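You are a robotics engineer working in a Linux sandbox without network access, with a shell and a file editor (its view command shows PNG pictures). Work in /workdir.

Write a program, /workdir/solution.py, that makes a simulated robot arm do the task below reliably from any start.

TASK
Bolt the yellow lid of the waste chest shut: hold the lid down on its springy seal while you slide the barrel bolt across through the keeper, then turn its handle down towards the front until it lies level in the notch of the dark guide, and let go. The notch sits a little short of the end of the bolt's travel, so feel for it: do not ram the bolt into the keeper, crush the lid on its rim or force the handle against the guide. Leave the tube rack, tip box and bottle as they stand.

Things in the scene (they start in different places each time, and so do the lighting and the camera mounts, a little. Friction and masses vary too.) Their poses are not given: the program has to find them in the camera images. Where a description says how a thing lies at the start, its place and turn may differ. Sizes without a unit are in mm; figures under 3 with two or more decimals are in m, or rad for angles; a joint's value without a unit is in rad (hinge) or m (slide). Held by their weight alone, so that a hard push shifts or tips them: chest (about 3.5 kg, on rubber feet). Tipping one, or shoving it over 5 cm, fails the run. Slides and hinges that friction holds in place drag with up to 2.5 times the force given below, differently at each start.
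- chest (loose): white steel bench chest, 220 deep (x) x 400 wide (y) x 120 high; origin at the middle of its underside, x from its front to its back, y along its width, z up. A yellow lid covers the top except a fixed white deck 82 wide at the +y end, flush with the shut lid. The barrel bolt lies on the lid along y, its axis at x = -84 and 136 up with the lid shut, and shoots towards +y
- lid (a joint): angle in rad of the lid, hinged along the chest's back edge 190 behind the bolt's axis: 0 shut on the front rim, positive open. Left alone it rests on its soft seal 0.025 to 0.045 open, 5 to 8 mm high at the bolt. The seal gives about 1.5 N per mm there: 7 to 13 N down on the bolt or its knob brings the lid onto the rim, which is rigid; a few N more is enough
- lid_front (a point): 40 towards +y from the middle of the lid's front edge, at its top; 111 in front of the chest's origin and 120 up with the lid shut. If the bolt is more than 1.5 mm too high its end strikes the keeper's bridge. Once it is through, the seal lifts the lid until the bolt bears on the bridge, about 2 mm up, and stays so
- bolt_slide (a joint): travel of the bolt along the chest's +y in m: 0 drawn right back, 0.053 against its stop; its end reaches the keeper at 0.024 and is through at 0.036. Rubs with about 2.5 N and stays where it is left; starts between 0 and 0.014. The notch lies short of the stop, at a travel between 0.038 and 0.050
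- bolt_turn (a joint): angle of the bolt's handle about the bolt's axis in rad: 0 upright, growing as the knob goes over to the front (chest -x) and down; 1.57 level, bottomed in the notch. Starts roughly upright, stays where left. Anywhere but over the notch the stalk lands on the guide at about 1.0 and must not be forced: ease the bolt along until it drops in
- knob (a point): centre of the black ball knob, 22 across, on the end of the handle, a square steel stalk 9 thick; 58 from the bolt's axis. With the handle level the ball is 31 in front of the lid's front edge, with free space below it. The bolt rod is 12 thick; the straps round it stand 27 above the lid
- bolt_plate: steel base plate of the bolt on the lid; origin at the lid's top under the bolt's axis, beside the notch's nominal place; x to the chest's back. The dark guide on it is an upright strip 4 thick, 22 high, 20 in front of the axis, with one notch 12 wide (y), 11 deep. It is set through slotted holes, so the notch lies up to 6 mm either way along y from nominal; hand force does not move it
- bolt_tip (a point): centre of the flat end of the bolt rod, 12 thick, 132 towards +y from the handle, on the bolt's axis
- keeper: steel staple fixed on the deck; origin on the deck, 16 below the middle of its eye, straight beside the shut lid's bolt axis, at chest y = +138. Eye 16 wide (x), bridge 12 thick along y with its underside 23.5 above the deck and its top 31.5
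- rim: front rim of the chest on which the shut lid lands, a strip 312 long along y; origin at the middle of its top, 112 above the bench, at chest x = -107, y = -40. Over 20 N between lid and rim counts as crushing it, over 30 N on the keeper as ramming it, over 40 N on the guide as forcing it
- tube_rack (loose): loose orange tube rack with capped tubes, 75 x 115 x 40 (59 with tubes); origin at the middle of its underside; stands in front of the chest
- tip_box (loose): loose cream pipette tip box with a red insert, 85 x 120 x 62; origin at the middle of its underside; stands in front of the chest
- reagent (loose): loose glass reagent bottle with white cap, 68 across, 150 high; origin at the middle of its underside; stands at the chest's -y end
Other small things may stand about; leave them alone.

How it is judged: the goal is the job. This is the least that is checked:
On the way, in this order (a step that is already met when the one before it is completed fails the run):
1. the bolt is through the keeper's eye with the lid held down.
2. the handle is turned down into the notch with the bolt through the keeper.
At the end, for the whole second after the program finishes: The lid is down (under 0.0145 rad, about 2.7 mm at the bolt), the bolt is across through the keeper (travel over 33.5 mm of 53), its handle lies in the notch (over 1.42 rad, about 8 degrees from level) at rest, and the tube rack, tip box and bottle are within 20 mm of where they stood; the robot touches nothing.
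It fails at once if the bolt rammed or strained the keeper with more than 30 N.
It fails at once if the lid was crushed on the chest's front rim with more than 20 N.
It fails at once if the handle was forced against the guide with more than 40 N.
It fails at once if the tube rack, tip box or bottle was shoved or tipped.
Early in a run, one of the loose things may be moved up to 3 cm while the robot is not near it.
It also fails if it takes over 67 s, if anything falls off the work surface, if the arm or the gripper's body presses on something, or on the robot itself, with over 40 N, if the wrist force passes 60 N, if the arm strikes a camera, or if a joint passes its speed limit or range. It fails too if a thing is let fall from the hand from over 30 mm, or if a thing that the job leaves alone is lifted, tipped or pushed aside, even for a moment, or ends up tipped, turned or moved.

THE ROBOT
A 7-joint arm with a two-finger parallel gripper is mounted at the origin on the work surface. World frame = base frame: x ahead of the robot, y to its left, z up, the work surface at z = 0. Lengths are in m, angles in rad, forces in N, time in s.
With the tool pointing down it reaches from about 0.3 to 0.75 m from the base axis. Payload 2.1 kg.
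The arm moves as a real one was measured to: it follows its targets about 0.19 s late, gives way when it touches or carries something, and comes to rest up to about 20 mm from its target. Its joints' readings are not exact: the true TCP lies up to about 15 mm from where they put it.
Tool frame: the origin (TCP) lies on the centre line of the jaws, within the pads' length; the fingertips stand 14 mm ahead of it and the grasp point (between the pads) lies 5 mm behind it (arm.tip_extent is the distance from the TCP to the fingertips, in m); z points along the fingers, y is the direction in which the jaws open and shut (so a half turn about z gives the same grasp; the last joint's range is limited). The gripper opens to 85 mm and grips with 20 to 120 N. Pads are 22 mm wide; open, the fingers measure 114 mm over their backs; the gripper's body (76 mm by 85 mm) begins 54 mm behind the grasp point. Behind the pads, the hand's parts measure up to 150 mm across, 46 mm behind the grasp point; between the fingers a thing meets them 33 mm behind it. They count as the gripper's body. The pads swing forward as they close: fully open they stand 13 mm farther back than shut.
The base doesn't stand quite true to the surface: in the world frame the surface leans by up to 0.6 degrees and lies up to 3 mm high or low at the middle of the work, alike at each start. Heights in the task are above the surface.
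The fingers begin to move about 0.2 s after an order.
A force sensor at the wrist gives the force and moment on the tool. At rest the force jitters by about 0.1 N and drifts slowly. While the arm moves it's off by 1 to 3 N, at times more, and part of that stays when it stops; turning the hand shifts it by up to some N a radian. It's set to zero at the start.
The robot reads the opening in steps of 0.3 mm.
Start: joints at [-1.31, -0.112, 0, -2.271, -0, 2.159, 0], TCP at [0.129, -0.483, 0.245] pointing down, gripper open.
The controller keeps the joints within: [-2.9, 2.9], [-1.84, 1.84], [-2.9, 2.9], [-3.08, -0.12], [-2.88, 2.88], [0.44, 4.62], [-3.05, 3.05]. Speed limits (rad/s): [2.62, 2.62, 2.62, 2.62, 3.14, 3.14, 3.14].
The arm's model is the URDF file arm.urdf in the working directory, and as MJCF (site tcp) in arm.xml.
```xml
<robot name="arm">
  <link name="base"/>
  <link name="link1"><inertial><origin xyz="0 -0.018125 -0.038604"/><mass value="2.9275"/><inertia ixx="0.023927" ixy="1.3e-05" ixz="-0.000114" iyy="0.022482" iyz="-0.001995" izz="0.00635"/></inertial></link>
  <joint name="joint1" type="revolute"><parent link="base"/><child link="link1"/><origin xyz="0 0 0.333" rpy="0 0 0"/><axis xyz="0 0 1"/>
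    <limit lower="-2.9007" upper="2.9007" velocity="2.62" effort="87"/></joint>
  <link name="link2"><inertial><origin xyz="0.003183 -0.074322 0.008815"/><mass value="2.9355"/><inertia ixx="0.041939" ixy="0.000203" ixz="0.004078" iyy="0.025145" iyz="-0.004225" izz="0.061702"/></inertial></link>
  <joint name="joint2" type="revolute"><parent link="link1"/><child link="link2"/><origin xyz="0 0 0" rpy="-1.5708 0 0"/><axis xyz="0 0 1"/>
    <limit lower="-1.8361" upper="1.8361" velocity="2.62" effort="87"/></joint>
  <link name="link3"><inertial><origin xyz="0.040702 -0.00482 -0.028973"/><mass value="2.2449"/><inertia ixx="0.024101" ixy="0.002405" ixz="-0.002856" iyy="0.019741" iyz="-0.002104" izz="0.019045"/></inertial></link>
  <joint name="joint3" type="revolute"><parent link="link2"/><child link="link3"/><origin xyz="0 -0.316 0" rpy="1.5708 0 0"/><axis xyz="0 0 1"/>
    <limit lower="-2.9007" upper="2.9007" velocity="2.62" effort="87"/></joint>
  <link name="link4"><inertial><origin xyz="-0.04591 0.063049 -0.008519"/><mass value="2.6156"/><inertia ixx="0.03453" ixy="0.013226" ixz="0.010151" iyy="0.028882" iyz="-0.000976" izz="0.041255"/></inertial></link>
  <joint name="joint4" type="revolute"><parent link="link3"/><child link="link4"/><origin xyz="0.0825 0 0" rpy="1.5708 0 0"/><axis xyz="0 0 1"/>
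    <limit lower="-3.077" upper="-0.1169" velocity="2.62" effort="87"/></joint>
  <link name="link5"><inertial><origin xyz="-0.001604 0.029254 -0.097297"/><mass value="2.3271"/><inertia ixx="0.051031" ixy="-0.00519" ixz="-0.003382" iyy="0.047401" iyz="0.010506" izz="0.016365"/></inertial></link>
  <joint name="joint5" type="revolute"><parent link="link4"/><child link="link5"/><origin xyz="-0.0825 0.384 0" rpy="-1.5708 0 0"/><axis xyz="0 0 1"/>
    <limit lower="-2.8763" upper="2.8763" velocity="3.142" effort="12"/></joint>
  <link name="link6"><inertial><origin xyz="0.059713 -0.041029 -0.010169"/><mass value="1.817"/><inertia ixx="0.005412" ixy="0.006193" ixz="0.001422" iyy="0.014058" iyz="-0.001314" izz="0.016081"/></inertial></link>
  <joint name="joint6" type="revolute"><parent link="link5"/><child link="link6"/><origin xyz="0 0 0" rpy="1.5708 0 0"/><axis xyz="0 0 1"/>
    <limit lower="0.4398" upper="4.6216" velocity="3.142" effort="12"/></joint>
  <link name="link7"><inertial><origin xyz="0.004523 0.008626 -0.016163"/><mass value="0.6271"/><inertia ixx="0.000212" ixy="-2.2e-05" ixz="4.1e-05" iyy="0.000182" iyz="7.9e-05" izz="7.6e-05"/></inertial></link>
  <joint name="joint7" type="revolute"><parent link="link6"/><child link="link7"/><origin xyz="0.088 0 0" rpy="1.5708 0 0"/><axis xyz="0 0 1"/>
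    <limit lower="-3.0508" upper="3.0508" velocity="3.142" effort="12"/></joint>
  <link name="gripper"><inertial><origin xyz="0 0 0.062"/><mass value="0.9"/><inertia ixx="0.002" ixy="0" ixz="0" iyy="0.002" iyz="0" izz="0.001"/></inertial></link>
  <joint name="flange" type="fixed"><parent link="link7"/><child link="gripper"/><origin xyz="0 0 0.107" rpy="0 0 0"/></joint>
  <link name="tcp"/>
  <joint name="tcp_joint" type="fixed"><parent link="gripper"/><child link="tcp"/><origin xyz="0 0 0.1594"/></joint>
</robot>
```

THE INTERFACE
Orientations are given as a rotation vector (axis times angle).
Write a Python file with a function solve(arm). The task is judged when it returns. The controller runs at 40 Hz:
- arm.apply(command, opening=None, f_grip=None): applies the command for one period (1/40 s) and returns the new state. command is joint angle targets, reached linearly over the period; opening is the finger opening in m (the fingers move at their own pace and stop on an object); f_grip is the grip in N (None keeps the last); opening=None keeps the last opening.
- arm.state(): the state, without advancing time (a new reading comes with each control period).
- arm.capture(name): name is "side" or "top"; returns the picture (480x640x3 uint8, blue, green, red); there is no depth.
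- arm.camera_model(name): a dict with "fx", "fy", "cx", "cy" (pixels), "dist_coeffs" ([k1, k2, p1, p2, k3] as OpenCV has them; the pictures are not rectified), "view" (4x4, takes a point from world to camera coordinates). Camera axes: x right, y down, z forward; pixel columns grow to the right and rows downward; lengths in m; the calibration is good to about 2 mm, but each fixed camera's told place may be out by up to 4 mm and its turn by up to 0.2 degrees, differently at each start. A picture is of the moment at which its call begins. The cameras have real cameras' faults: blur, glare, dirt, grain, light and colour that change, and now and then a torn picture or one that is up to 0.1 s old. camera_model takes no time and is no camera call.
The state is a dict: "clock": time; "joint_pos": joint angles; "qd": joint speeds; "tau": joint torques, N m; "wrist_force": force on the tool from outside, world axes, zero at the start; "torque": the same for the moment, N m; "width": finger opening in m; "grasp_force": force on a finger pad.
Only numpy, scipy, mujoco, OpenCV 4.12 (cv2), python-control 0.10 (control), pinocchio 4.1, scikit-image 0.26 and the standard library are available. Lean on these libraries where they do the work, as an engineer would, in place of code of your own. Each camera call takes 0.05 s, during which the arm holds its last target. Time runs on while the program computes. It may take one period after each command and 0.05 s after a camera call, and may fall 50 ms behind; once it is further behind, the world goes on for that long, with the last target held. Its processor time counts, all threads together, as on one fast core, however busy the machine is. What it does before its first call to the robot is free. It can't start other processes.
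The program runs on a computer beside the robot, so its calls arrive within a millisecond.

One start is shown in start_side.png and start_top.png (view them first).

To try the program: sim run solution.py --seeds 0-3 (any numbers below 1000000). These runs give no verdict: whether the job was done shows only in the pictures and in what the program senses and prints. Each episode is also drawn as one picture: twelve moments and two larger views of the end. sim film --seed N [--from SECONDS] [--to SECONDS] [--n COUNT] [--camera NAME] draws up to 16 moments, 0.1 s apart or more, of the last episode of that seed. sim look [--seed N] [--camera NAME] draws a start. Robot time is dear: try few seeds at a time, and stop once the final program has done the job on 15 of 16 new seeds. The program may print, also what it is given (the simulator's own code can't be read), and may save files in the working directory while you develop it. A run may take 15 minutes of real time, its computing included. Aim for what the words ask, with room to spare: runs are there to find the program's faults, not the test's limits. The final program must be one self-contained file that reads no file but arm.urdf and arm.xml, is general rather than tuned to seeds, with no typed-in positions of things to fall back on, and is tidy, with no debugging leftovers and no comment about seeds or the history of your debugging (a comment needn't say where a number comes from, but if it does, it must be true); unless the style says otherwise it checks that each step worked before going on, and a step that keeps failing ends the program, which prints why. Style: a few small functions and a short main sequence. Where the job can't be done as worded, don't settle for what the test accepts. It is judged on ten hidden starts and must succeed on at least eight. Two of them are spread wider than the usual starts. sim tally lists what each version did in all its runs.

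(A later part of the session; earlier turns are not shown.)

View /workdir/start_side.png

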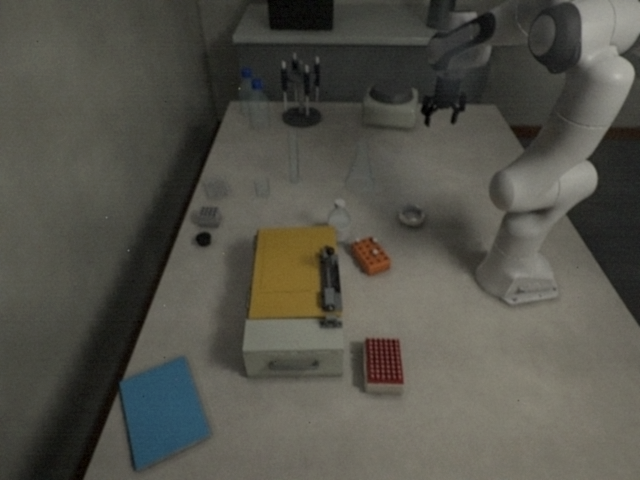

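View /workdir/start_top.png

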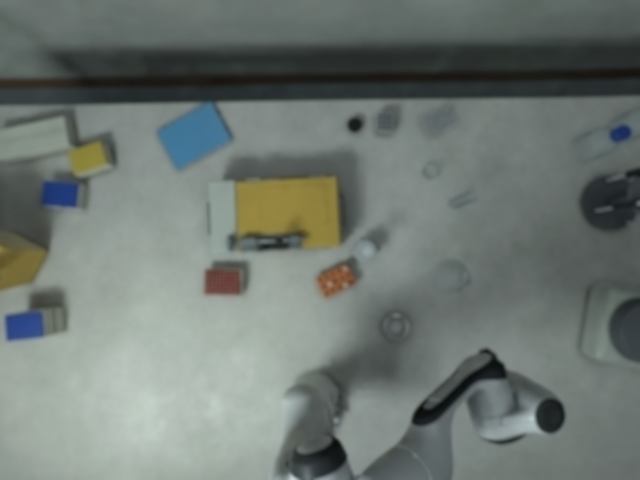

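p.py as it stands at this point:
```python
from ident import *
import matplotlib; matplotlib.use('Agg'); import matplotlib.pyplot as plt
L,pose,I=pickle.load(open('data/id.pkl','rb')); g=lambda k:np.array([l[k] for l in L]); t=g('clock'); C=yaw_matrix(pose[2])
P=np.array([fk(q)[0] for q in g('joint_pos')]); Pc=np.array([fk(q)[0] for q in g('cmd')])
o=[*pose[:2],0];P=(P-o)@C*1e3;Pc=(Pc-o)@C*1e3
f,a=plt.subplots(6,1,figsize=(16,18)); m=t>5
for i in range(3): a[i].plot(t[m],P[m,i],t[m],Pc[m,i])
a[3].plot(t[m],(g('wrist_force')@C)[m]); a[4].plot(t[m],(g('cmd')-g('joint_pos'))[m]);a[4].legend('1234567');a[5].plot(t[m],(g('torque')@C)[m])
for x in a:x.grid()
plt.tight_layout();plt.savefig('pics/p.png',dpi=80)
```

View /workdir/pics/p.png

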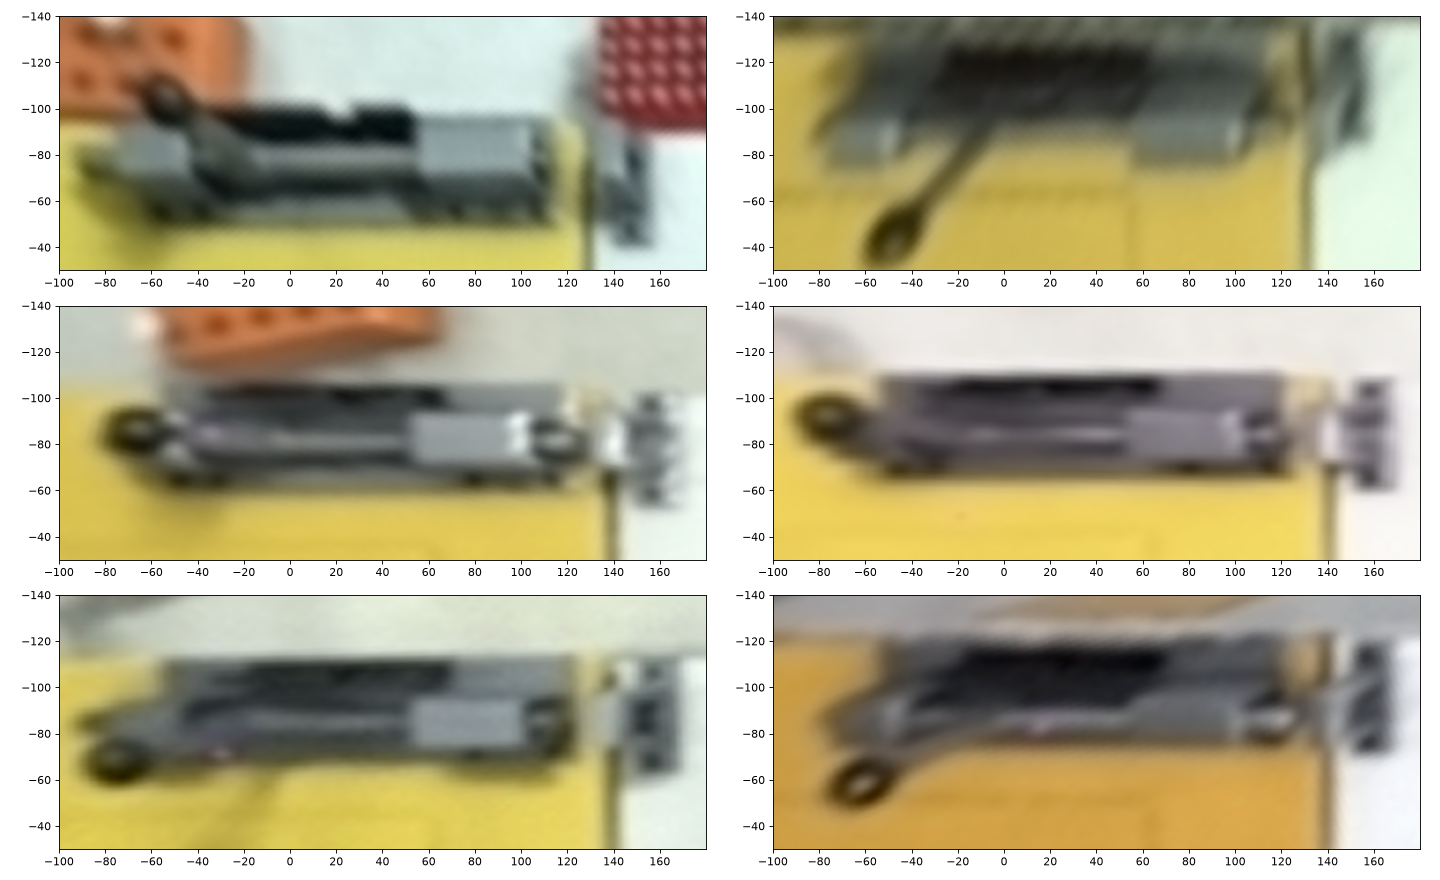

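```bash
cd /workdir; cat > solution.py <<'E'
"""Bolt the lid of the waste chest shut.

The cameras find the lid and the knob, two light touches tie the arm's readings to the
chest, and the bolt is then worked by feel, its knob pinched so that it can swivel
between the pads. Positions are in the chest's frame unless said otherwise (m, rad, N, s).
"""
from collections import deque

import cv2
import mujoco
import numpy as np
from scipy.ndimage import gaussian_filter1d, map_coordinates
from scipy.optimize import least_squares
from scipy.spatial.transform import Rotation

X, Y, Z = np.eye(3)

# The chest, its lid resting on the seal
LID = np.array([[-0.111, -0.196, 0.127], [0.103, -0.196, 0.120],
                [0.103, 0.115, 0.120], [-0.111, 0.115, 0.127]])
FRONT_X = -0.111
AXIS_X, AXIS_Z = -0.0835, 0.1425
STRAP_TOP = np.array([AXIS_X, 0.084, AXIS_Z + 0.011])
HANDLE_Y = -0.024                    # at zero travel
HANDLE_LENGTH, KNOB_RADIUS = 0.058, 0.011
KEEPER_TRAVEL, FIRST_NOTCH_TRAVEL, STOP_TRAVEL = 0.024, 0.038, 0.053
IN_NOTCH_TURN, LEVEL_TURN = 1.25, 1.45
STANDOFF = np.array([-0.150, 0.115, 0.330])

# The robot
DT, LAG = 1 / 40, 0.19
PAD_HALF_WIDTH = 0.011
POINTING_DOWN = np.diag([1.0, -1.0, -1.0])
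ELBOW_UP = np.array([0.0, 0.2, 0.0, -2.0, 0.0, 2.2, 0.0])
POSITION_GAIN = 3.5                  # 1/s
FORCE_GAIN = 0.005                   # m/s per N

# Forces
GRIP, TOUCH, BUMP = 40.0, 2.0, 8.0
HOLD_DOWN, SLIDE, FEEL = 15.5, 13.0, 4.0


class Failure(Exception):
    """A step did not do what it should."""


# ---------------------------------------------------------------- seeing

def yaw_matrix(yaw):
    return Rotation.from_euler("z", yaw).as_matrix()


def to_world(pose, points):
    """Chest points in the world, for a chest pose (x, y, yaw)."""
    return np.asarray(points) @ yaw_matrix(pose[2]).T + [pose[0], pose[1], 0.0]


def knob_at(travel, turn):
    return np.stack([AXIS_X - HANDLE_LENGTH * np.sin(turn), HANDLE_Y + travel,
                     AXIS_Z + HANDLE_LENGTH * np.cos(turn)], -1)


class View:
    """The median of a few pictures from one camera, white-balanced on the bench."""

    def __init__(self, arm, name):
        model = arm.camera_model(name)
        self.K = np.array([[model["fx"], 0, model["cx"]], [0, model["fy"], model["cy"]], [0, 0, 1]])
        self.dist = np.asarray(model["dist_coeffs"], float)
        self.R, self.t = np.asarray(model["view"])[:3, :3], np.asarray(model["view"])[:3, 3]
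        a, b, c = (arm.capture(name) for _ in range(3))
        image = np.float32(np.clip(c, np.minimum(a, b), np.maximum(a, b)))
        blue, green, red = cv2.split(image / np.median(image[140:400:4, 180:480:4], (0, 1)))
        self.grey = (blue + green + red) / 3
        self.yellow = np.minimum(red, 1.3 * green) - blue

    def project(self, points):
        rvec = cv2.Rodrigues(self.R)[0]
        return cv2.projectPoints(np.reshape(points, (-1, 3)), rvec, self.t, self.K, self.dist)[0][:, 0]

    def on_plane(self, pixels, height):
        xy = cv2.undistortPoints(np.float64(pixels).reshape(-1, 1, 2), self.K, self.dist)[:, 0]
        rays = np.c_[xy, np.ones(len(xy))] @ self.R
        eye = -self.R.T @ self.t
        return eye + rays * (height - eye[2]) / rays[:, 2:]


def spot_lid(view):
    """Rough chest pose from the yellow patch most like the lid; the front faces the robot."""
    size = np.ptp(LID, axis=0)
    patches = []
    for level in (0.2, 0.35, 0.5):
        mask = np.uint8(view.yellow > level * (view.grey + 0.05))
        mask = cv2.morphologyEx(mask, cv2.MORPH_OPEN, np.ones((5, 5), np.uint8))
        for outline in cv2.findContours(mask, cv2.RETR_EXTERNAL, cv2.CHAIN_APPROX_SIMPLE)[0]:
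            flat = np.float32(view.on_plane(outline, LID[:, 2].mean())[:, :2])
            centre, (depth, width), angle = cv2.minAreaRect(flat)
            if depth > width:
                depth, width, angle = width, depth, angle + 90
            patches.append((abs(depth - size[0]) + abs(width - size[1]), centre, angle))
    if not patches or min(patches)[0] > 0.06:
        raise Failure("no yellow lid in sight")
    _, centre, angle = min(patches)
    yaw = np.radians((angle + 90) % 180 - 90)
    return np.r_[centre - (yaw_matrix(yaw) @ LID.mean(0))[:2], yaw]


def lid_edges(view, pose, reach):
    """Points of the lid's outline, the pixels near them where the yellow ends, and the normals."""
    share = np.linspace(0.06, 0.94, 24)[:, None]
    sides = np.roll(LID, -1, 0) - LID
    points = np.vstack([corner + share * side for corner, side in zip(LID, sides)])
    pixels = view.project(to_world(pose, points))
    along = view.project(to_world(pose, points + 0.01 * np.repeat(sides, len(share), 0))) - pixels
    normals = along[:, ::-1] * [-1, 1] / np.linalg.norm(along, axis=1, keepdims=True)
    steps = np.arange(-reach, reach + 0.01, 0.25)
    grid = pixels[:, None] + steps[:, None] * normals[:, None]
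    profile = map_coordinates(view.yellow, [grid[..., 1], grid[..., 0]], order=1)
    edge = steps[gaussian_filter1d(profile, 4, axis=1, order=1, mode="nearest").argmin(1)]
    yellow = np.percentile(profile[:, 0], 70)
    seen = (profile[:, 0] > 0.5 * yellow) & (profile[:, -1] < 0.3 * yellow)
    return points[seen], (pixels + edge[:, None] * normals)[seen], normals[seen]


def fit_lid(view, pose):
    """The chest pose, near the given one, at which the lid's outline fits this view."""
    for reach in (18, 10, 5):
        points, pixels, normals = lid_edges(view, pose, reach)
        if len(points) < 20:
            raise Failure("too little of the lid's outline shows")
        pose = least_squares(lambda p: ((view.project(to_world(p, points)) - pixels) * normals).sum(1),
                             pose, loss="cauchy", f_scale=reach / 7, x_scale=[1, 1, 5], ftol=1e-4).x
    return pose


def find_knob(view, pose):
    """The bolt's (travel, turn) that puts the knob on the best dark disc in this view."""
    travel, turn = (g.ravel() for g in np.meshgrid(np.arange(-0.008, 0.030, 0.001),
                                                   np.arange(-0.5, 0.5, 0.015)))
    points = to_world(pose, knob_at(travel, turn))
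    u, v = view.project(points).T[:, :, None]
    radius = KNOB_RADIUS * view.K[0, 0] / (view.R @ points.mean(0) + view.t)[2]
    around = np.linspace(0, 2 * np.pi, 20, endpoint=False)
    inner, outer = (map_coordinates(view.grey, [v + r * np.sin(around), u + r * np.cos(around)], order=1)
                    for r in (0.7 * radius, 1.3 * radius))
    score = np.tanh(2.5 * (outer - inner) / (outer + inner + 1e-3)).mean(1)
    best = score.argmax()
    if score[best] < 0.2:
        raise Failure("the knob is not in sight")
    return max(travel[best], 0.0), turn[best]


# ---------------------------------------------------------------- moving

class Hand:
    """Position and force control of the TCP, pointing down with the jaws along the bolt."""

    def __init__(self, arm):
        self.model = mujoco.MjModel.from_xml_path("arm.xml")
        self.data = mujoco.MjData(self.model)
        self.arm, self.state = arm, arm.state()
        self.command = np.array(self.state["joint_pos"])
        self.opening, self.grip = 0.0, GRIP
        self.origin, self.axes = np.zeros(3), np.eye(3)
        self.zero = np.zeros(3)
        self.trail = deque(maxlen=14)
        self.send(self.command)

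    def kinematics(self, joints):
        self.data.qpos[:] = joints
        mujoco.mj_kinematics(self.model, self.data)
        mujoco.mj_comPos(self.model, self.data)
        tcp, jacobian = self.data.site("tcp"), np.zeros((6, 7))
        mujoco.mj_jacSite(self.model, self.data, jacobian[:3], jacobian[3:], tcp.id)
        return tcp.xpos.copy(), tcp.xmat.reshape(3, 3).copy(), jacobian

    def joints_for(self, point, joints, rounds=2):
        for _ in range(rounds):
            position, rotation, J = self.kinematics(joints)
            error = np.r_[self.origin + self.axes @ point - position,
                          Rotation.from_matrix(self.axes @ POINTING_DOWN @ rotation.T).as_rotvec()]
            change = J.T @ np.linalg.solve(J @ J.T + 1e-4 * np.eye(6), error)
            joints = joints + change / max(1.0, np.abs(change).max() / 0.02)
        return np.clip(joints, *(self.model.jnt_range + [0.05, -0.05]).T)

    def place_of(self, joints):
        return (self.kinematics(joints)[0] - self.origin) @ self.axes

    @property
    def position(self):
        return self.place_of(self.state["joint_pos"])

    @property
    def force(self):
        """The force that the hand exerts."""
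        return (self.zero - self.state["wrist_force"]) @ self.axes

    def set_frame(self, pose):
        self.origin, self.axes = to_world(pose, np.zeros(3)), yaw_matrix(pose[2])

    def send(self, joints):
        self.command = joints
        self.state = self.arm.apply(joints, self.opening, self.grip)
        self.trail.append(self.position)

    def drive(self, velocity):
        """Shift the arm's target at this velocity for one period."""
        self.send(self.joints_for(self.place_of(self.command) + velocity * DT, self.command))

    def wait(self, seconds):
        """Hold the target; returns the mean reading of the force sensor."""
        readings = []
        for _ in periods(seconds):
            self.send(self.command)
            readings.append(self.state["wrist_force"])
        return np.mean(readings, 0)

    def tare(self):
        self.zero = self.wait(0.2)

    def swing(self, goal, seconds):
        """A long free move in joint space, arched upwards at the shoulder."""
        start, end = self.command, self.joints_for(goal, ELBOW_UP, rounds=120)
        for t in periods(seconds):
            joints = start + (end - start) * ease(t / seconds)
            joints[1] -= 0.25 * np.sin(np.pi * t / seconds) ** 2
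            self.send(joints)
        self.wait(0.4)
        self.tare()

    def move(self, goal, speed=0.12, tolerance=0.003, guarded=True):
        """A straight free move, steering out the arm's sag and friction."""
        start = wanted = expected = self.position
        seconds = 0.25 + np.linalg.norm(goal - start) / speed
        for t in periods(seconds + 3.0):
            before, wanted = wanted, start + (goal - start) * ease(t / seconds)
            self.drive((wanted - before) / DT + POSITION_GAIN * (expected - self.position))
            expected = expected + (wanted - expected) * DT / LAG
            if np.linalg.norm(self.force) > (BUMP if guarded else 2 * BUMP):
                raise Failure("the hand met something in a free move")
            if t > seconds and np.linalg.norm(goal - self.position) < tolerance:
                return
        raise Failure("the arm did not reach its goal")

    def push(self, pushes, hold=None):
        """One period of hybrid control. Each push is (direction, force, top speed); in
        the directions that are left the hand keeps to `hold`."""
        velocity = np.zeros(3) if hold is None else POSITION_GAIN * (hold - self.position)
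        for direction, force, speed in pushes:
            rate = np.clip(FORCE_GAIN * (force - self.force @ direction), -0.05, speed)
            velocity += direction * (rate - velocity @ direction)
        self.drive(velocity)

    def stalled(self, direction, force):
        """Whether the hand stands still although it pushes with about this force."""
        moved = (self.trail[-1] - self.trail[0]) @ direction
        return abs(moved) < 0.0004 and self.force @ direction > force - 1.0

    def touch(self, direction, reach):
        """Creep on until something is felt; returns the place."""
        self.tare()
        start = self.position
        for _ in periods(6.0):
            self.push([(direction, BUMP, 0.016)], hold=start)
            if self.force @ direction > TOUCH:
                return self.position
            if (self.position - start) @ direction > reach:
                break
        raise Failure("felt nothing where the chest should be")


def periods(seconds):
    return DT * np.arange(1, round(seconds / DT) + 1)


def ease(share):
    return (1 - np.cos(np.pi * min(share, 1.0))) / 2


def slack(direction):
    """A push that just gives way."""
    return direction, 0.0, 0.05


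# ---------------------------------------------------------------- the job

def survey(arm):
    """The chest's pose as each camera has it, and the knob's place on the chest."""
    top, side = View(arm, "top"), View(arm, "side")
    top_pose = fit_lid(top, spot_lid(top))
    side_pose = fit_lid(side, top_pose)
    return top_pose, side_pose, knob_at(*find_knob(side, side_pose))


def touch_off(hand):
    """Correct the hand's frame by touching the chest's front and the top of the bolt's strap."""
    tip = hand.arm.tip_extent
    beside, above = np.r_[STANDOFF[:2], 0.120], STRAP_TOP + (tip + 0.022) * Z
    hand.move(beside, speed=0.16)
    error = hand.touch(X, 0.055)[0] + PAD_HALF_WIDTH - FRONT_X
    hand.origin += hand.axes @ X * error
    clear = FRONT_X - PAD_HALF_WIDTH - 0.012
    hand.move(np.r_[clear, beside[1:]], tolerance=0.006)
    hand.move(np.r_[clear, beside[1], above[2]], tolerance=0.006)
    hand.move(above)
    sunk = TOUCH / 1500.0
    error = hand.touch(-Z, 0.045)[2] + sunk - tip - STRAP_TOP[2]
    hand.origin += Z * error
    hand.move(np.r_[above[:2], 0.245], tolerance=0.006)


def grasp_knob(hand, knob):
    """Pinch the knob, letting it centre the hand along the bolt."""
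    hand.opening = 0.070
    hand.move(np.r_[knob[:2], 0.245])
    hand.move(knob, speed=0.06, tolerance=0.0012)
    hand.tare()
    for t in periods(3.2):
        hand.opening = max(0.0, 0.060 - 0.022 * t)
        hand.push([slack(Y)], hold=knob)
    if abs(hand.state["width"] - 2 * KNOB_RADIUS) > 0.004:
        raise Failure("the jaws missed the knob")
    hand.origin += hand.axes @ Y * (hand.position - knob)[1]


def shoot_bolt(hand):
    """Press the lid onto its rim and slide the bolt to its stop; returns the place of the handle's root."""
    upright = np.r_[AXIS_X, hand.position[1:]]
    down = (-Z, HOLD_DOWN, 0.025)
    for _ in periods(5.0):
        hand.push([down], hold=upright)
        if hand.stalled(-Z, HOLD_DOWN):
            break
    else:
        raise Failure("the lid did not come down onto its rim")
    for _ in periods(9.0):
        hand.push([down, (Y, SLIDE, 0.015)], hold=upright)
        if hand.stalled(Y, SLIDE):
            break
    else:
        raise Failure("the bolt met no stop")
    if hand.position[1] - HANDLE_Y < (KEEPER_TRAVEL + STOP_TRAVEL) / 2:
        raise Failure("the bolt did not pass the keeper")
    root = hand.position - (HANDLE_LENGTH - 0.002) * Z
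    relax(hand)
    return root


def relax(hand):
    for _ in periods(0.8):
        hand.push([slack(X), slack(Y), slack(Z)])


def handle_frame(hand, root):
    """The handle's turn, and the directions out along it and on round the bolt."""
    x, _, z = hand.position - root
    turn = np.arctan2(-x, z)
    return turn, np.cos(turn) * Z - np.sin(turn) * X, -np.sin(turn) * Z - np.cos(turn) * X


def lower_handle(hand, root):
    """Turn the handle until it lands, on the guide or in the notch; returns its turn."""
    for _ in periods(10.0):
        turn, outward, onward = handle_frame(hand, root)
        hand.push([(onward, FEEL + 2, 0.03 if turn < 0.7 else 0.015), slack(outward), slack(Y)])
        if hand.stalled(onward, FEEL + 2):
            return turn
    raise Failure("the handle did not land")


def seek_notch(hand, root):
    """Ease the bolt back, the handle leaning on the guide, until the handle drops."""
    landed = handle_frame(hand, root)[0]
    for _ in periods(12.0):
        turn, outward, onward = handle_frame(hand, root)
        if turn > landed + 0.12:
            return
        if STOP_TRAVEL + (hand.position - root)[1] < FIRST_NOTCH_TRAVEL - 0.004:
            break
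        hand.push([(onward, FEEL + 2, 0.015), slack(outward), (-Y, SLIDE, 0.005)])
    raise Failure("found no notch")


def let_go(hand):
    relax(hand)
    hand.opening = 0.060
    hand.wait(0.8)
    hand.move(np.r_[hand.position[:2], 0.27], guarded=False)


def solve(arm):
    hand = Hand(arm)
    try:
        top_pose, side_pose, knob = survey(arm)
        hand.set_frame((top_pose + side_pose) / 2)
        hand.swing(STANDOFF, 2.5)
        touch_off(hand)
        grasp_knob(hand, knob)
        root = shoot_bolt(hand)
        if lower_handle(hand, root) < IN_NOTCH_TURN:
            seek_notch(hand, root)
            lower_handle(hand, root)
        let_go(hand)
    except Failure as why:
        print("Gave up:", why)
E
cat > wrap.txt <<'E'

import pickle as _pk
np.set_printoptions(precision=4,suppress=True,linewidth=200)
_L=[];_E=[];_H=[];_I=[]
_send=Hand.send
def _s(self,j):
    _send(self,j); _H[:]=[self]
    _L.append(dict(self.state,cmd=j,pos=self.trail[-1],tgt=self.place_of(j),f=self.force,m=self.state['torque']@self.axes))
Hand.send=_s
def _w(n):
    f=globals()[n]
    def g(*a,**k):
        r='exc'; o=_H[0].origin.copy()
        try:
            r=f(*a,**k); return r
        except Failure as e:
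            r='FAIL '+str(e); raise
        finally:
            h=_H[0]; _E.append((h.state['clock'],n))
            print('%.1f'%h.state['clock'],n,r,'pos',(h.position*1e3).round(1),'w %.1f'%(h.state['width']*1e3),*(('shift',((h.origin-o)@h.axes*1e3).round(1)) if (o!=h.origin).any() else ()))
    globals()[n]=g
for _n in 'find_knob survey chest_shift touch_off grasp_knob press_lid slide_bolt shoot_bolt lower_handle seek_notch let_go confirm'.split():
    if _n in globals(): _w(_n)
_solve=solve
def solve(arm):
    try: _solve(arm)
    finally:
        d={n:dict(model=arm.camera_model(n),imgs=[arm.capture(n) for _ in range(3)]) for n in ("side","top")}
        tag="%.5f"%abs(d['top']['model']['view'][0][3]); print('TAG',tag)
        _pk.dump((_L,_E,d,_H[0].origin,_H[0].axes),open('data/r_%s.pkl'%tag,'wb'))
E
cat > go.sh <<'E'
cat ${2:-solution.py} wrap.txt > dev.py; sim run dev.py --seeds $1 | tee out.txt
awk '/^seed [0-9]+:/{s=$2; sub(":","",s)} /TAG/{system("mv data/r_"$2".pkl data/run"s".pkl")}' out.txt
E
cat > p.py <<'E'
import pickle,sys,numpy as np
import matplotlib; matplotlib.use('Agg'); import matplotlib.pyplot as plt
L,E,*_=pickle.load(open(f'data/run{sys.argv[1]}.pkl','rb')); t0=float(sys.argv[2]) if len(sys.argv)>2 else 4
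L=[l for l in L if l['clock']>t0]; g=lambda k:np.array([l[k] for l in L]); t=g('clock')
f,a=plt.subplots(6,1,figsize=(18,17),sharex=True)
for i in range(3): a[i].plot(t,g('pos')[:,i]*1e3,t,g('tgt')[:,i]*1e3)
a[3].plot(t,g('f'));a[3].legend('xyz'); a[4].plot(t,g('m'));a[5].plot(t,g('width')*1e3,t,g('grasp_force'))
for x in a:
    x.grid()
    for e,n in E:
        if e>t0:x.axvline(e,c='k',lw=.6)
plt.tight_layout();plt.savefig('pics/p.png',dpi=80)
E
sh go.sh 0; python3 p.py 0
```

View /workdir/pics/p.png

```text
seed 0: ran (43.0 s)
  peaks (forces smoothed over 0.04 s; joint_speed as a share of its limit): {'wrist_N': 19.77, 'joint_speed': 0.36}
  printed:
    0.0 find_knob (np.float64(0.006), np.float64(-0.13999999999999968)) pos [ 128.3 -480.8  241.3] w 85.3
    0.0 survey (array([0.6157, 0.1042, 0.2523]), array([0.6093, 0.1111, 0.2549]), array([-0.0754, -0.018 ,  0.1999])) pos [ 128.3 -480.8  241.3] w 85.3
    13.7 touch_off None pos [-85.   84.8 240.1] w 0.0 shift [ 7.7 -0.   2. ]
    20.8 grasp_knob None pos [-76.2 -18.  200.2] w 19.3 shift [-0.  -4.7  0. ]
    28.5 shoot_bolt [-0.0835  0.0252  0.1376] pos [-83.9  24.3 196.2] w 19.3
    31.5 lower_handle 0.08055408752475687 pos [-88.2  24.1 196. ] w 19.3
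    34.8 seek_notch None pos [-95.3  23.2 195.3] w 19.3
    37.8 lower_handle 0.4461148374404227 pos [-109.6   24.   192.1] w 19.3
    41.4 let_go None pos [-111.6   24.2  267.6] w 60.0
    TAG 0.04652
seed 0 drawn, picture: /workdir/pics/film_14_0.png
1 run
```

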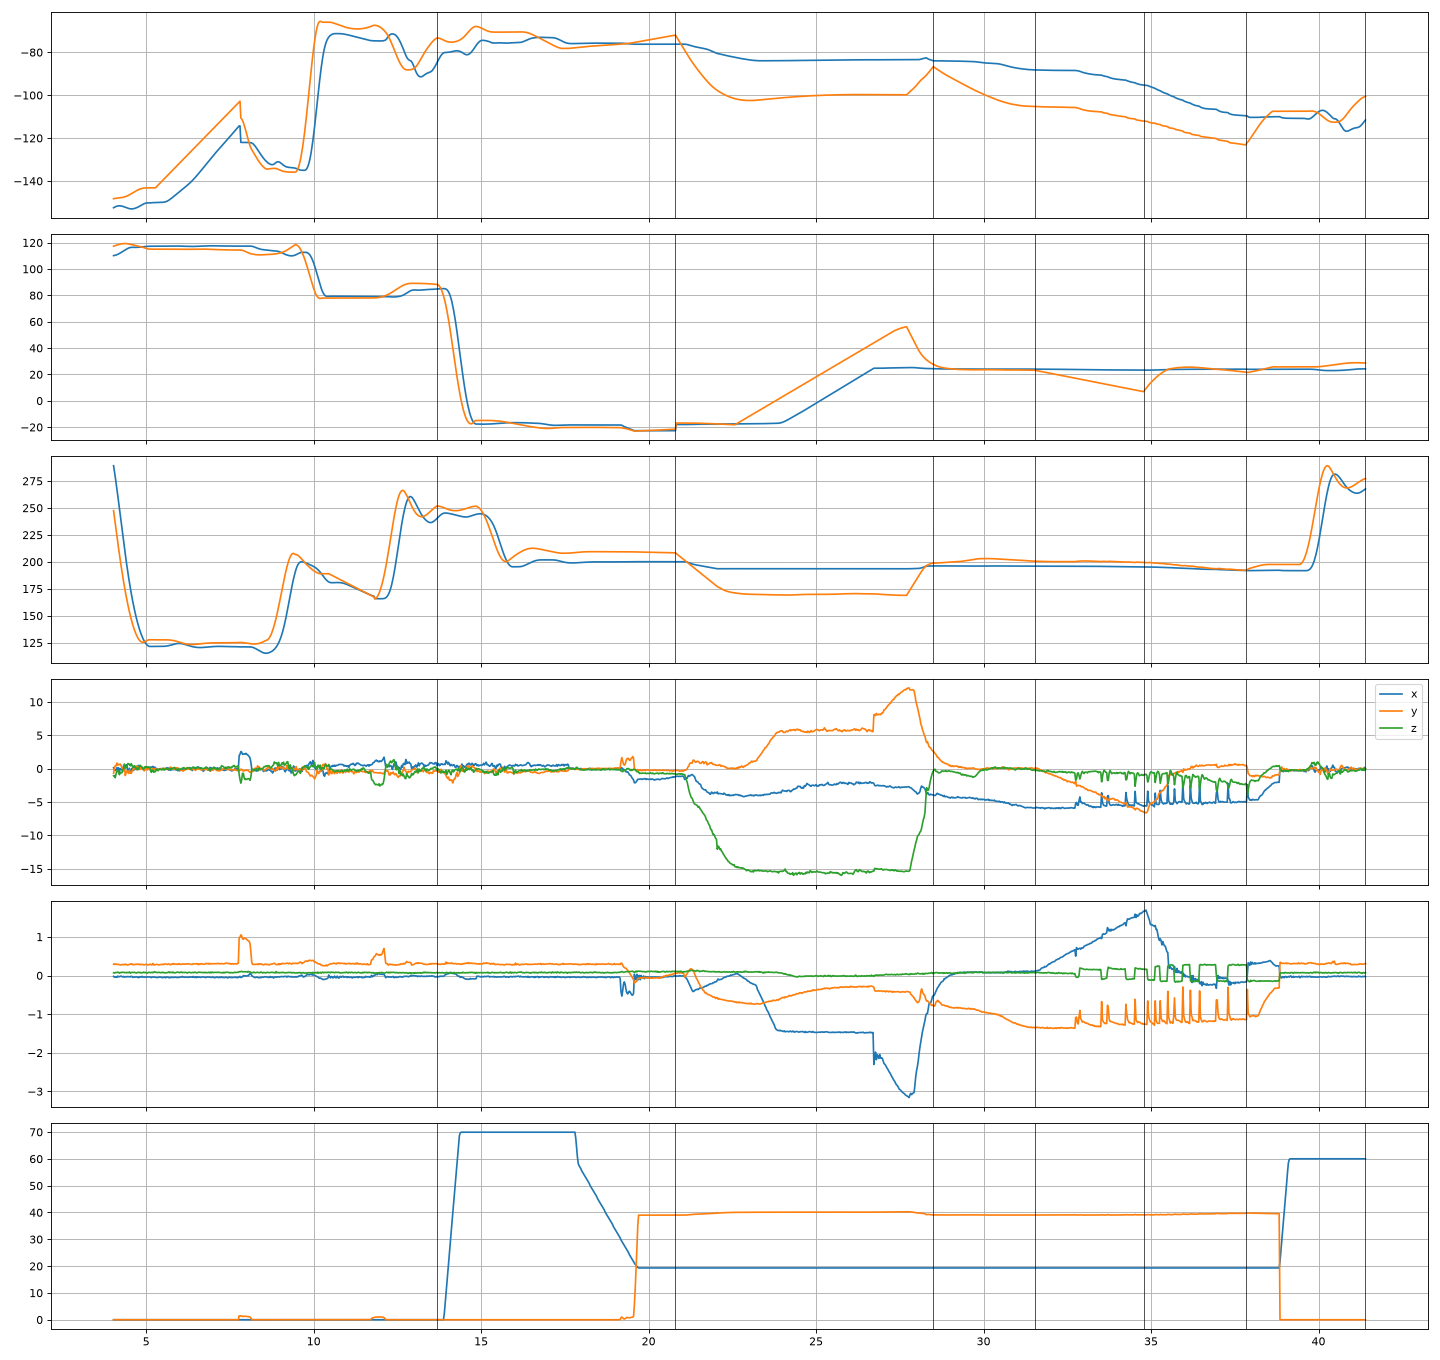

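```bash
cd /workdir; cat > ed.py <<'E'
s=open('solution.py').read()
def rep(a,b):
    global s
    assert s.count(a)==1,a
    s=s.replace(a,b)
def between(a,b,new):
    global s
    i=s.index(a); j=s.index(b,i) if b else len(s)
    s=s[:i]+new+s[j:]
def save(): open('solution.py','w').write(s)
E
cat > e1.py <<'E'
from ed import *
between('def fit_lid','def find_knob','''def fit_lid(views, poses):
    """The change of the chest's pose, as each view has it, that best fits the lid's outline."""
    def misfit(change, edges):
        return np.concatenate([((view.project(to_world(pose + change, points)) - pixels) * normals).sum(1)
                               for view, pose, points, pixels, normals in edges if len(points)])

    change = np.zeros(3)
    for reach in (18, 10, 5):
        edges = [(view, pose, *lid_edges(view, pose + change, reach)) for view, pose in zip(views, poses)]
        if sum(len(edge[2]) for edge in edges) < 20:
            raise Failure("too little of the lid's outline shows")
        change = least_squares(misfit, change, args=(edges,), loss="cauchy", f_scale=reach / 7,
                               x_scale=[1, 1, 5], ftol=1e-4).x
    return change


''')
between('    def move(','    def push(','''    def move(self, goal, speed=0.12, tolerance=0.003):
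        """A straight free move, steering out the arm's sag and friction."""
        start = wanted = expected = self.position
        lead = np.zeros(3)
        seconds = 0.25 + np.linalg.norm(goal - start) / speed
        for t in periods(seconds + 4.0):
            before, error = wanted + lead, expected - self.position
            wanted, lead = start + (goal - start) * ease(t / seconds), LEAD_GAIN * error
            self.drive((wanted + lead - before) / DT + POSITION_GAIN * np.clip(error, -0.004, 0.004))
            expected = expected + (wanted - expected) * DT / LAG
            if np.linalg.norm(self.force) > BUMP:
                raise Failure("the hand met something in a free move")
            if t > seconds and np.linalg.norm(goal - self.position) < tolerance:
                return
        raise Failure("the arm did not reach its goal")

''')
rep('POSITION_GAIN = 3.5 ','LEAD_GAIN = 0.7\nPOSITION_GAIN = 3.5 ')
between('GRIP, TOUCH','\n\nclass Failure','''FIRM_GRIP, LIGHT_GRIP = 40.0, 20.0
TOUCH, BUMP = 2.0, 9.0
HOLD_DOWN, SLIDE, EASE_BACK = 15.5, 12.0, 17.0
FEEL, MAX_TURN_FORCE = 3.0, 11.0     # at the knob; the guide takes about three times as much
''')
rep('0.0, GRIP','0.0, FIRM_GRIP')
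rep('IN_NOTCH_TURN, LEVEL_TURN = 1.25, 1.45','FREE_TURN, IN_NOTCH_TURN, LEVEL_TURN = 0.7, 1.25, 1.47\nSEAL_STIFFNESS = 1500.0')
rep('1500.0\n    error','SEAL_STIFFNESS\n    error')
between('def survey','def touch_off','''def survey(arm):
    """The chest's pose as each camera has it, and the knob's place on the chest."""
    views = [View(arm, name) for name in CAMERAS]
    rough = spot_lid(views[0])
    poses = np.array([rough + fit_lid([view], [rough]) for view in views])
    return poses, knob_at(*find_knob(views[1], poses[1]))


def chest_shift(arm, poses):
    """How far the chest has moved from these poses."""
    return fit_lid([View(arm, name) for name in CAMERAS], poses)


''')
between('def grasp_knob',None,'''def grasp_knob(hand, knob):
    """Pinch the knob, letting it centre the hand along the bolt."""
    hand.opening = 0.070
    hand.move(np.r_[knob[:2], CLEAR_HEIGHT])
    hand.move(knob, speed=0.05, tolerance=0.0015)
    hand.tare()
    for t in periods(2.5):
        hand.opening = max(0.0, 0.060 - 0.024 * t)
        hand.push([slack(Y)], hold=knob)
    check_hold(hand)
    hand.origin += hand.axes @ Y * (hand.position - knob)[1]


def check_hold(hand):
    if abs(hand.state["width"] - 2 * KNOB_RADIUS) > 0.005:
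        raise Failure("the knob is not between the jaws")


def take_knob(hand, poses, knob):
    """From the standoff: find the chest again, by sight and by touch, and grasp the knob."""
    poses = poses + chest_shift(hand.arm, poses)
    hand.set_frame(poses.mean(0))
    touch_off(hand)
    if np.any(np.abs(chest_shift(hand.arm, poses)) > [0.005, 0.005, 0.03]):
        raise Failure("the chest has moved")
    grasp_knob(hand, knob)


def stand_off(hand):
    """Back out of whatever the hand is touching and return to the standoff."""
    let_go(hand)
    hand.opening = 0.0
    hand.move(STANDOFF, tolerance=0.006)


def push_to_stop(hand, pushes, hold, seconds):
    """Push until the last of the pushes meets something rigid."""
    for t in periods(seconds):
        hand.push(pushes, hold)
        if hand.stalled(*pushes[-1][:2]):
            return check_hold(hand)
    raise Failure("the knob met no stop")


def shoot_bolt(hand, start):
    """Press the lid onto its rim and slide the bolt to its stop; returns the handle's root."""
    upright, down = np.r_[AXIS_X, start[1:]], (-Z, HOLD_DOWN, 0.025)
    push_to_stop(hand, [down], upright, 5.0)
    if hand.position[2] > AXIS_Z + HANDLE_LENGTH - 0.002:
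        raise Failure("the lid did not come down")
    push_to_stop(hand, [down, (Y, SLIDE, 0.016)], upright, 9.0)
    if hand.position[1] - HANDLE_Y < (KEEPER_TRAVEL + STOP_TRAVEL) / 2:
        raise Failure("the bolt did not pass the keeper")
    relax(hand)
    return np.r_[AXIS_X, hand.position[1:]] - HANDLE_LENGTH * Z


def draw_back(hand):
    """Take the bolt's end off whatever it has met."""
    for _ in periods(1.5):
        hand.push([slack(X), slack(Z), (-Y, SLIDE, 0.025)])
    relax(hand)


def relax(hand):
    for _ in periods(0.8):
        hand.push([slack(X), slack(Y), slack(Z)])


def handle_frame(hand, root):
    """The handle's turn, and the directions out along it and on round the bolt."""
    x, _, z = hand.position - root
    turn = np.arctan2(-x, z)
    return turn, np.cos(turn) * Z - np.sin(turn) * X, -np.sin(turn) * Z - np.cos(turn) * X


def tip_handle(hand, root):
    """Turn the handle most of the way to the guide; returns a force just above its drag."""
    hand.grip = LIGHT_GRIP
    drag = []
    for _ in periods(6.0):
        turn, outward, onward = handle_frame(hand, root)
        drag.append(hand.force @ onward)
        if turn > FREE_TURN:
            return min(np.median(drag[-25:]) + FEEL, MAX_TURN_FORCE)
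        hand.push([(onward, MAX_TURN_FORCE, 0.028), slack(outward), slack(Y)])
    raise Failure("the handle does not turn")


def lower_handle(hand, root, force):
    """Turn the handle until it lands, on the guide or in the notch; returns its turn."""
    for _ in periods(8.0):
        turn, outward, onward = handle_frame(hand, root)
        hand.push([(onward, force, 0.015), slack(outward), slack(Y)])
        if hand.stalled(onward, force) and abs(hand.force @ Y) < TOUCH:
            return turn
    raise Failure("the handle did not land")


def seek_notch(hand, root, force, way, end):
    """Ease the bolt this way, at most to travel `end`, with the handle leaning on the guide."""
    landed = handle_frame(hand, root)[0]
    for _ in periods(10.0):
        turn, outward, onward = handle_frame(hand, root)
        travel = STOP_TRAVEL + (hand.position - root)[1]
        if turn > landed + 0.1 or (travel - end) * way[1] > 0 or hand.stalled(way, EASE_BACK):
            return
        speed = 0.015 if hand.force @ way < 3.0 else 0.005
        hand.push([(onward, force, 0.015), slack(outward), (way, EASE_BACK, speed)])


def seat_handle(hand, root, force):
    """Lay the handle in the notch, feeling for it backwards and then, if need be, forwards."""
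    turn = lower_handle(hand, root, force)
    for way, end in ((-Y, FIRST_NOTCH_TRAVEL - 0.004), (Y, STOP_TRAVEL)):
        if turn < IN_NOTCH_TURN:
            seek_notch(hand, root, force, way, end)
            turn = lower_handle(hand, root, force)
    if IN_NOTCH_TURN < turn < LEVEL_TURN:
        turn = lower_handle(hand, root, min(force + FEEL, MAX_TURN_FORCE))
    check_hold(hand)
    if turn < LEVEL_TURN:
        raise Failure(f"the handle stops at {turn:.2f} rad, not level in the notch")


def let_go(hand):
    relax(hand)
    if hand.state["width"] > 0.003:
        hand.opening = 0.070
        hand.wait(0.7)
    hand.move(np.r_[hand.position[:2], CLEAR_HEIGHT], tolerance=0.006)


def attempt(step, recover=None, tries=2):
    """Run a step, and after a failure recover and run it again."""
    for _ in range(tries - 1):
        try:
            return step()
        except Failure as why:
            print("Trying again:", why)
            if recover:
                recover()
    return step()


def solve(arm):
    hand = Hand(arm)
    try:
        poses, knob = attempt(lambda: survey(arm), tries=4)
        hand.set_frame(poses.mean(0))
        hand.swing(STANDOFF, 2.5)
        try:
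            attempt(lambda: take_knob(hand, poses, knob), lambda: stand_off(hand), tries=3)
            root = attempt(lambda: shoot_bolt(hand, hand.position), lambda: draw_back(hand))
            force = attempt(lambda: tip_handle(hand, root), lambda: relax(hand))
            attempt(lambda: seat_handle(hand, root, force), lambda: relax(hand))
        finally:
            let_go(hand)
        print("The lid is bolted and the handle lies in the notch.")
    except Failure as why:
        print("Gave up:", why)
''')
rep('hand.move(np.r_[above[:2], 0.245]','hand.move(np.r_[above[:2], CLEAR_HEIGHT]')
rep('0.115, 0.330])\n','0.115, 0.330])\nCLEAR_HEIGHT = 0.245                 # of the TCP, for the fingertips to pass over the knob\n')
rep('DT, LAG =','CAMERAS = ("top", "side")\nDT, LAG =')
save()
E
python3 e1.py; sed -i 's/shoot_bolt lower/shoot_bolt tip_handle lower/' wrap.txt; sh go.sh 0; python3 p.py 0
```

View /workdir/pics/p.png

```text
seed 0: ran (42.33 s)
  peaks (forces smoothed over 0.04 s; joint_speed as a share of its limit): {'wrist_N': 19.12, 'joint_speed': 0.36}
  printed:
    0.0 find_knob (np.float64(0.006), np.float64(-0.13999999999999968)) pos [ 128.3 -480.8  241.3] w 85.3
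    0.0 survey (array([[0.6157, 0.1042, 0.2523],
           [0.6093, 0.1111, 0.2551]]), array([-0.0754, -0.018 ,  0.1999])) pos [ 128.3 -480.8  241.3] w 85.3
    3.4 chest_shift [-0.0001 -0.0001  0.0018] pos [-153.   110.6  321.3] w 0.0
    13.7 touch_off None pos [-81.6  82.3 240.7] w 0.0 shift [8.1 0.  3.1]
    13.7 chest_shift [-0.0001  0.0005 -0.0014] pos [-81.6  82.3 240.7] w 0.0
    19.4 grasp_knob None pos [-75.7 -18.  199.8] w 19.3 shift [-0.  -4.6  0. ]
    26.5 shoot_bolt [-0.0835  0.0243  0.1379] pos [-84.1  24.3 195.9] w 19.3
    28.6 tip_handle 7.711335612713751 pos [-124.2   24.4  185.1] w 19.3
    36.6 lower_handle FAIL the handle did not land pos [-164.5   27.7   67.6] w 0.0
    Trying again: the handle did not land
    38.2 lower_handle 2.314232589594061 pos [-162.5   27.6   65.3] w 0.0
    40.7 let_go None pos [-163.1   27.2  240.3] w 0.0
    Gave up: the knob is not between the jaws
    TAG 0.04652
seed 0 drawn, picture: /workdir/pics/film_15_0.png
1 run
```

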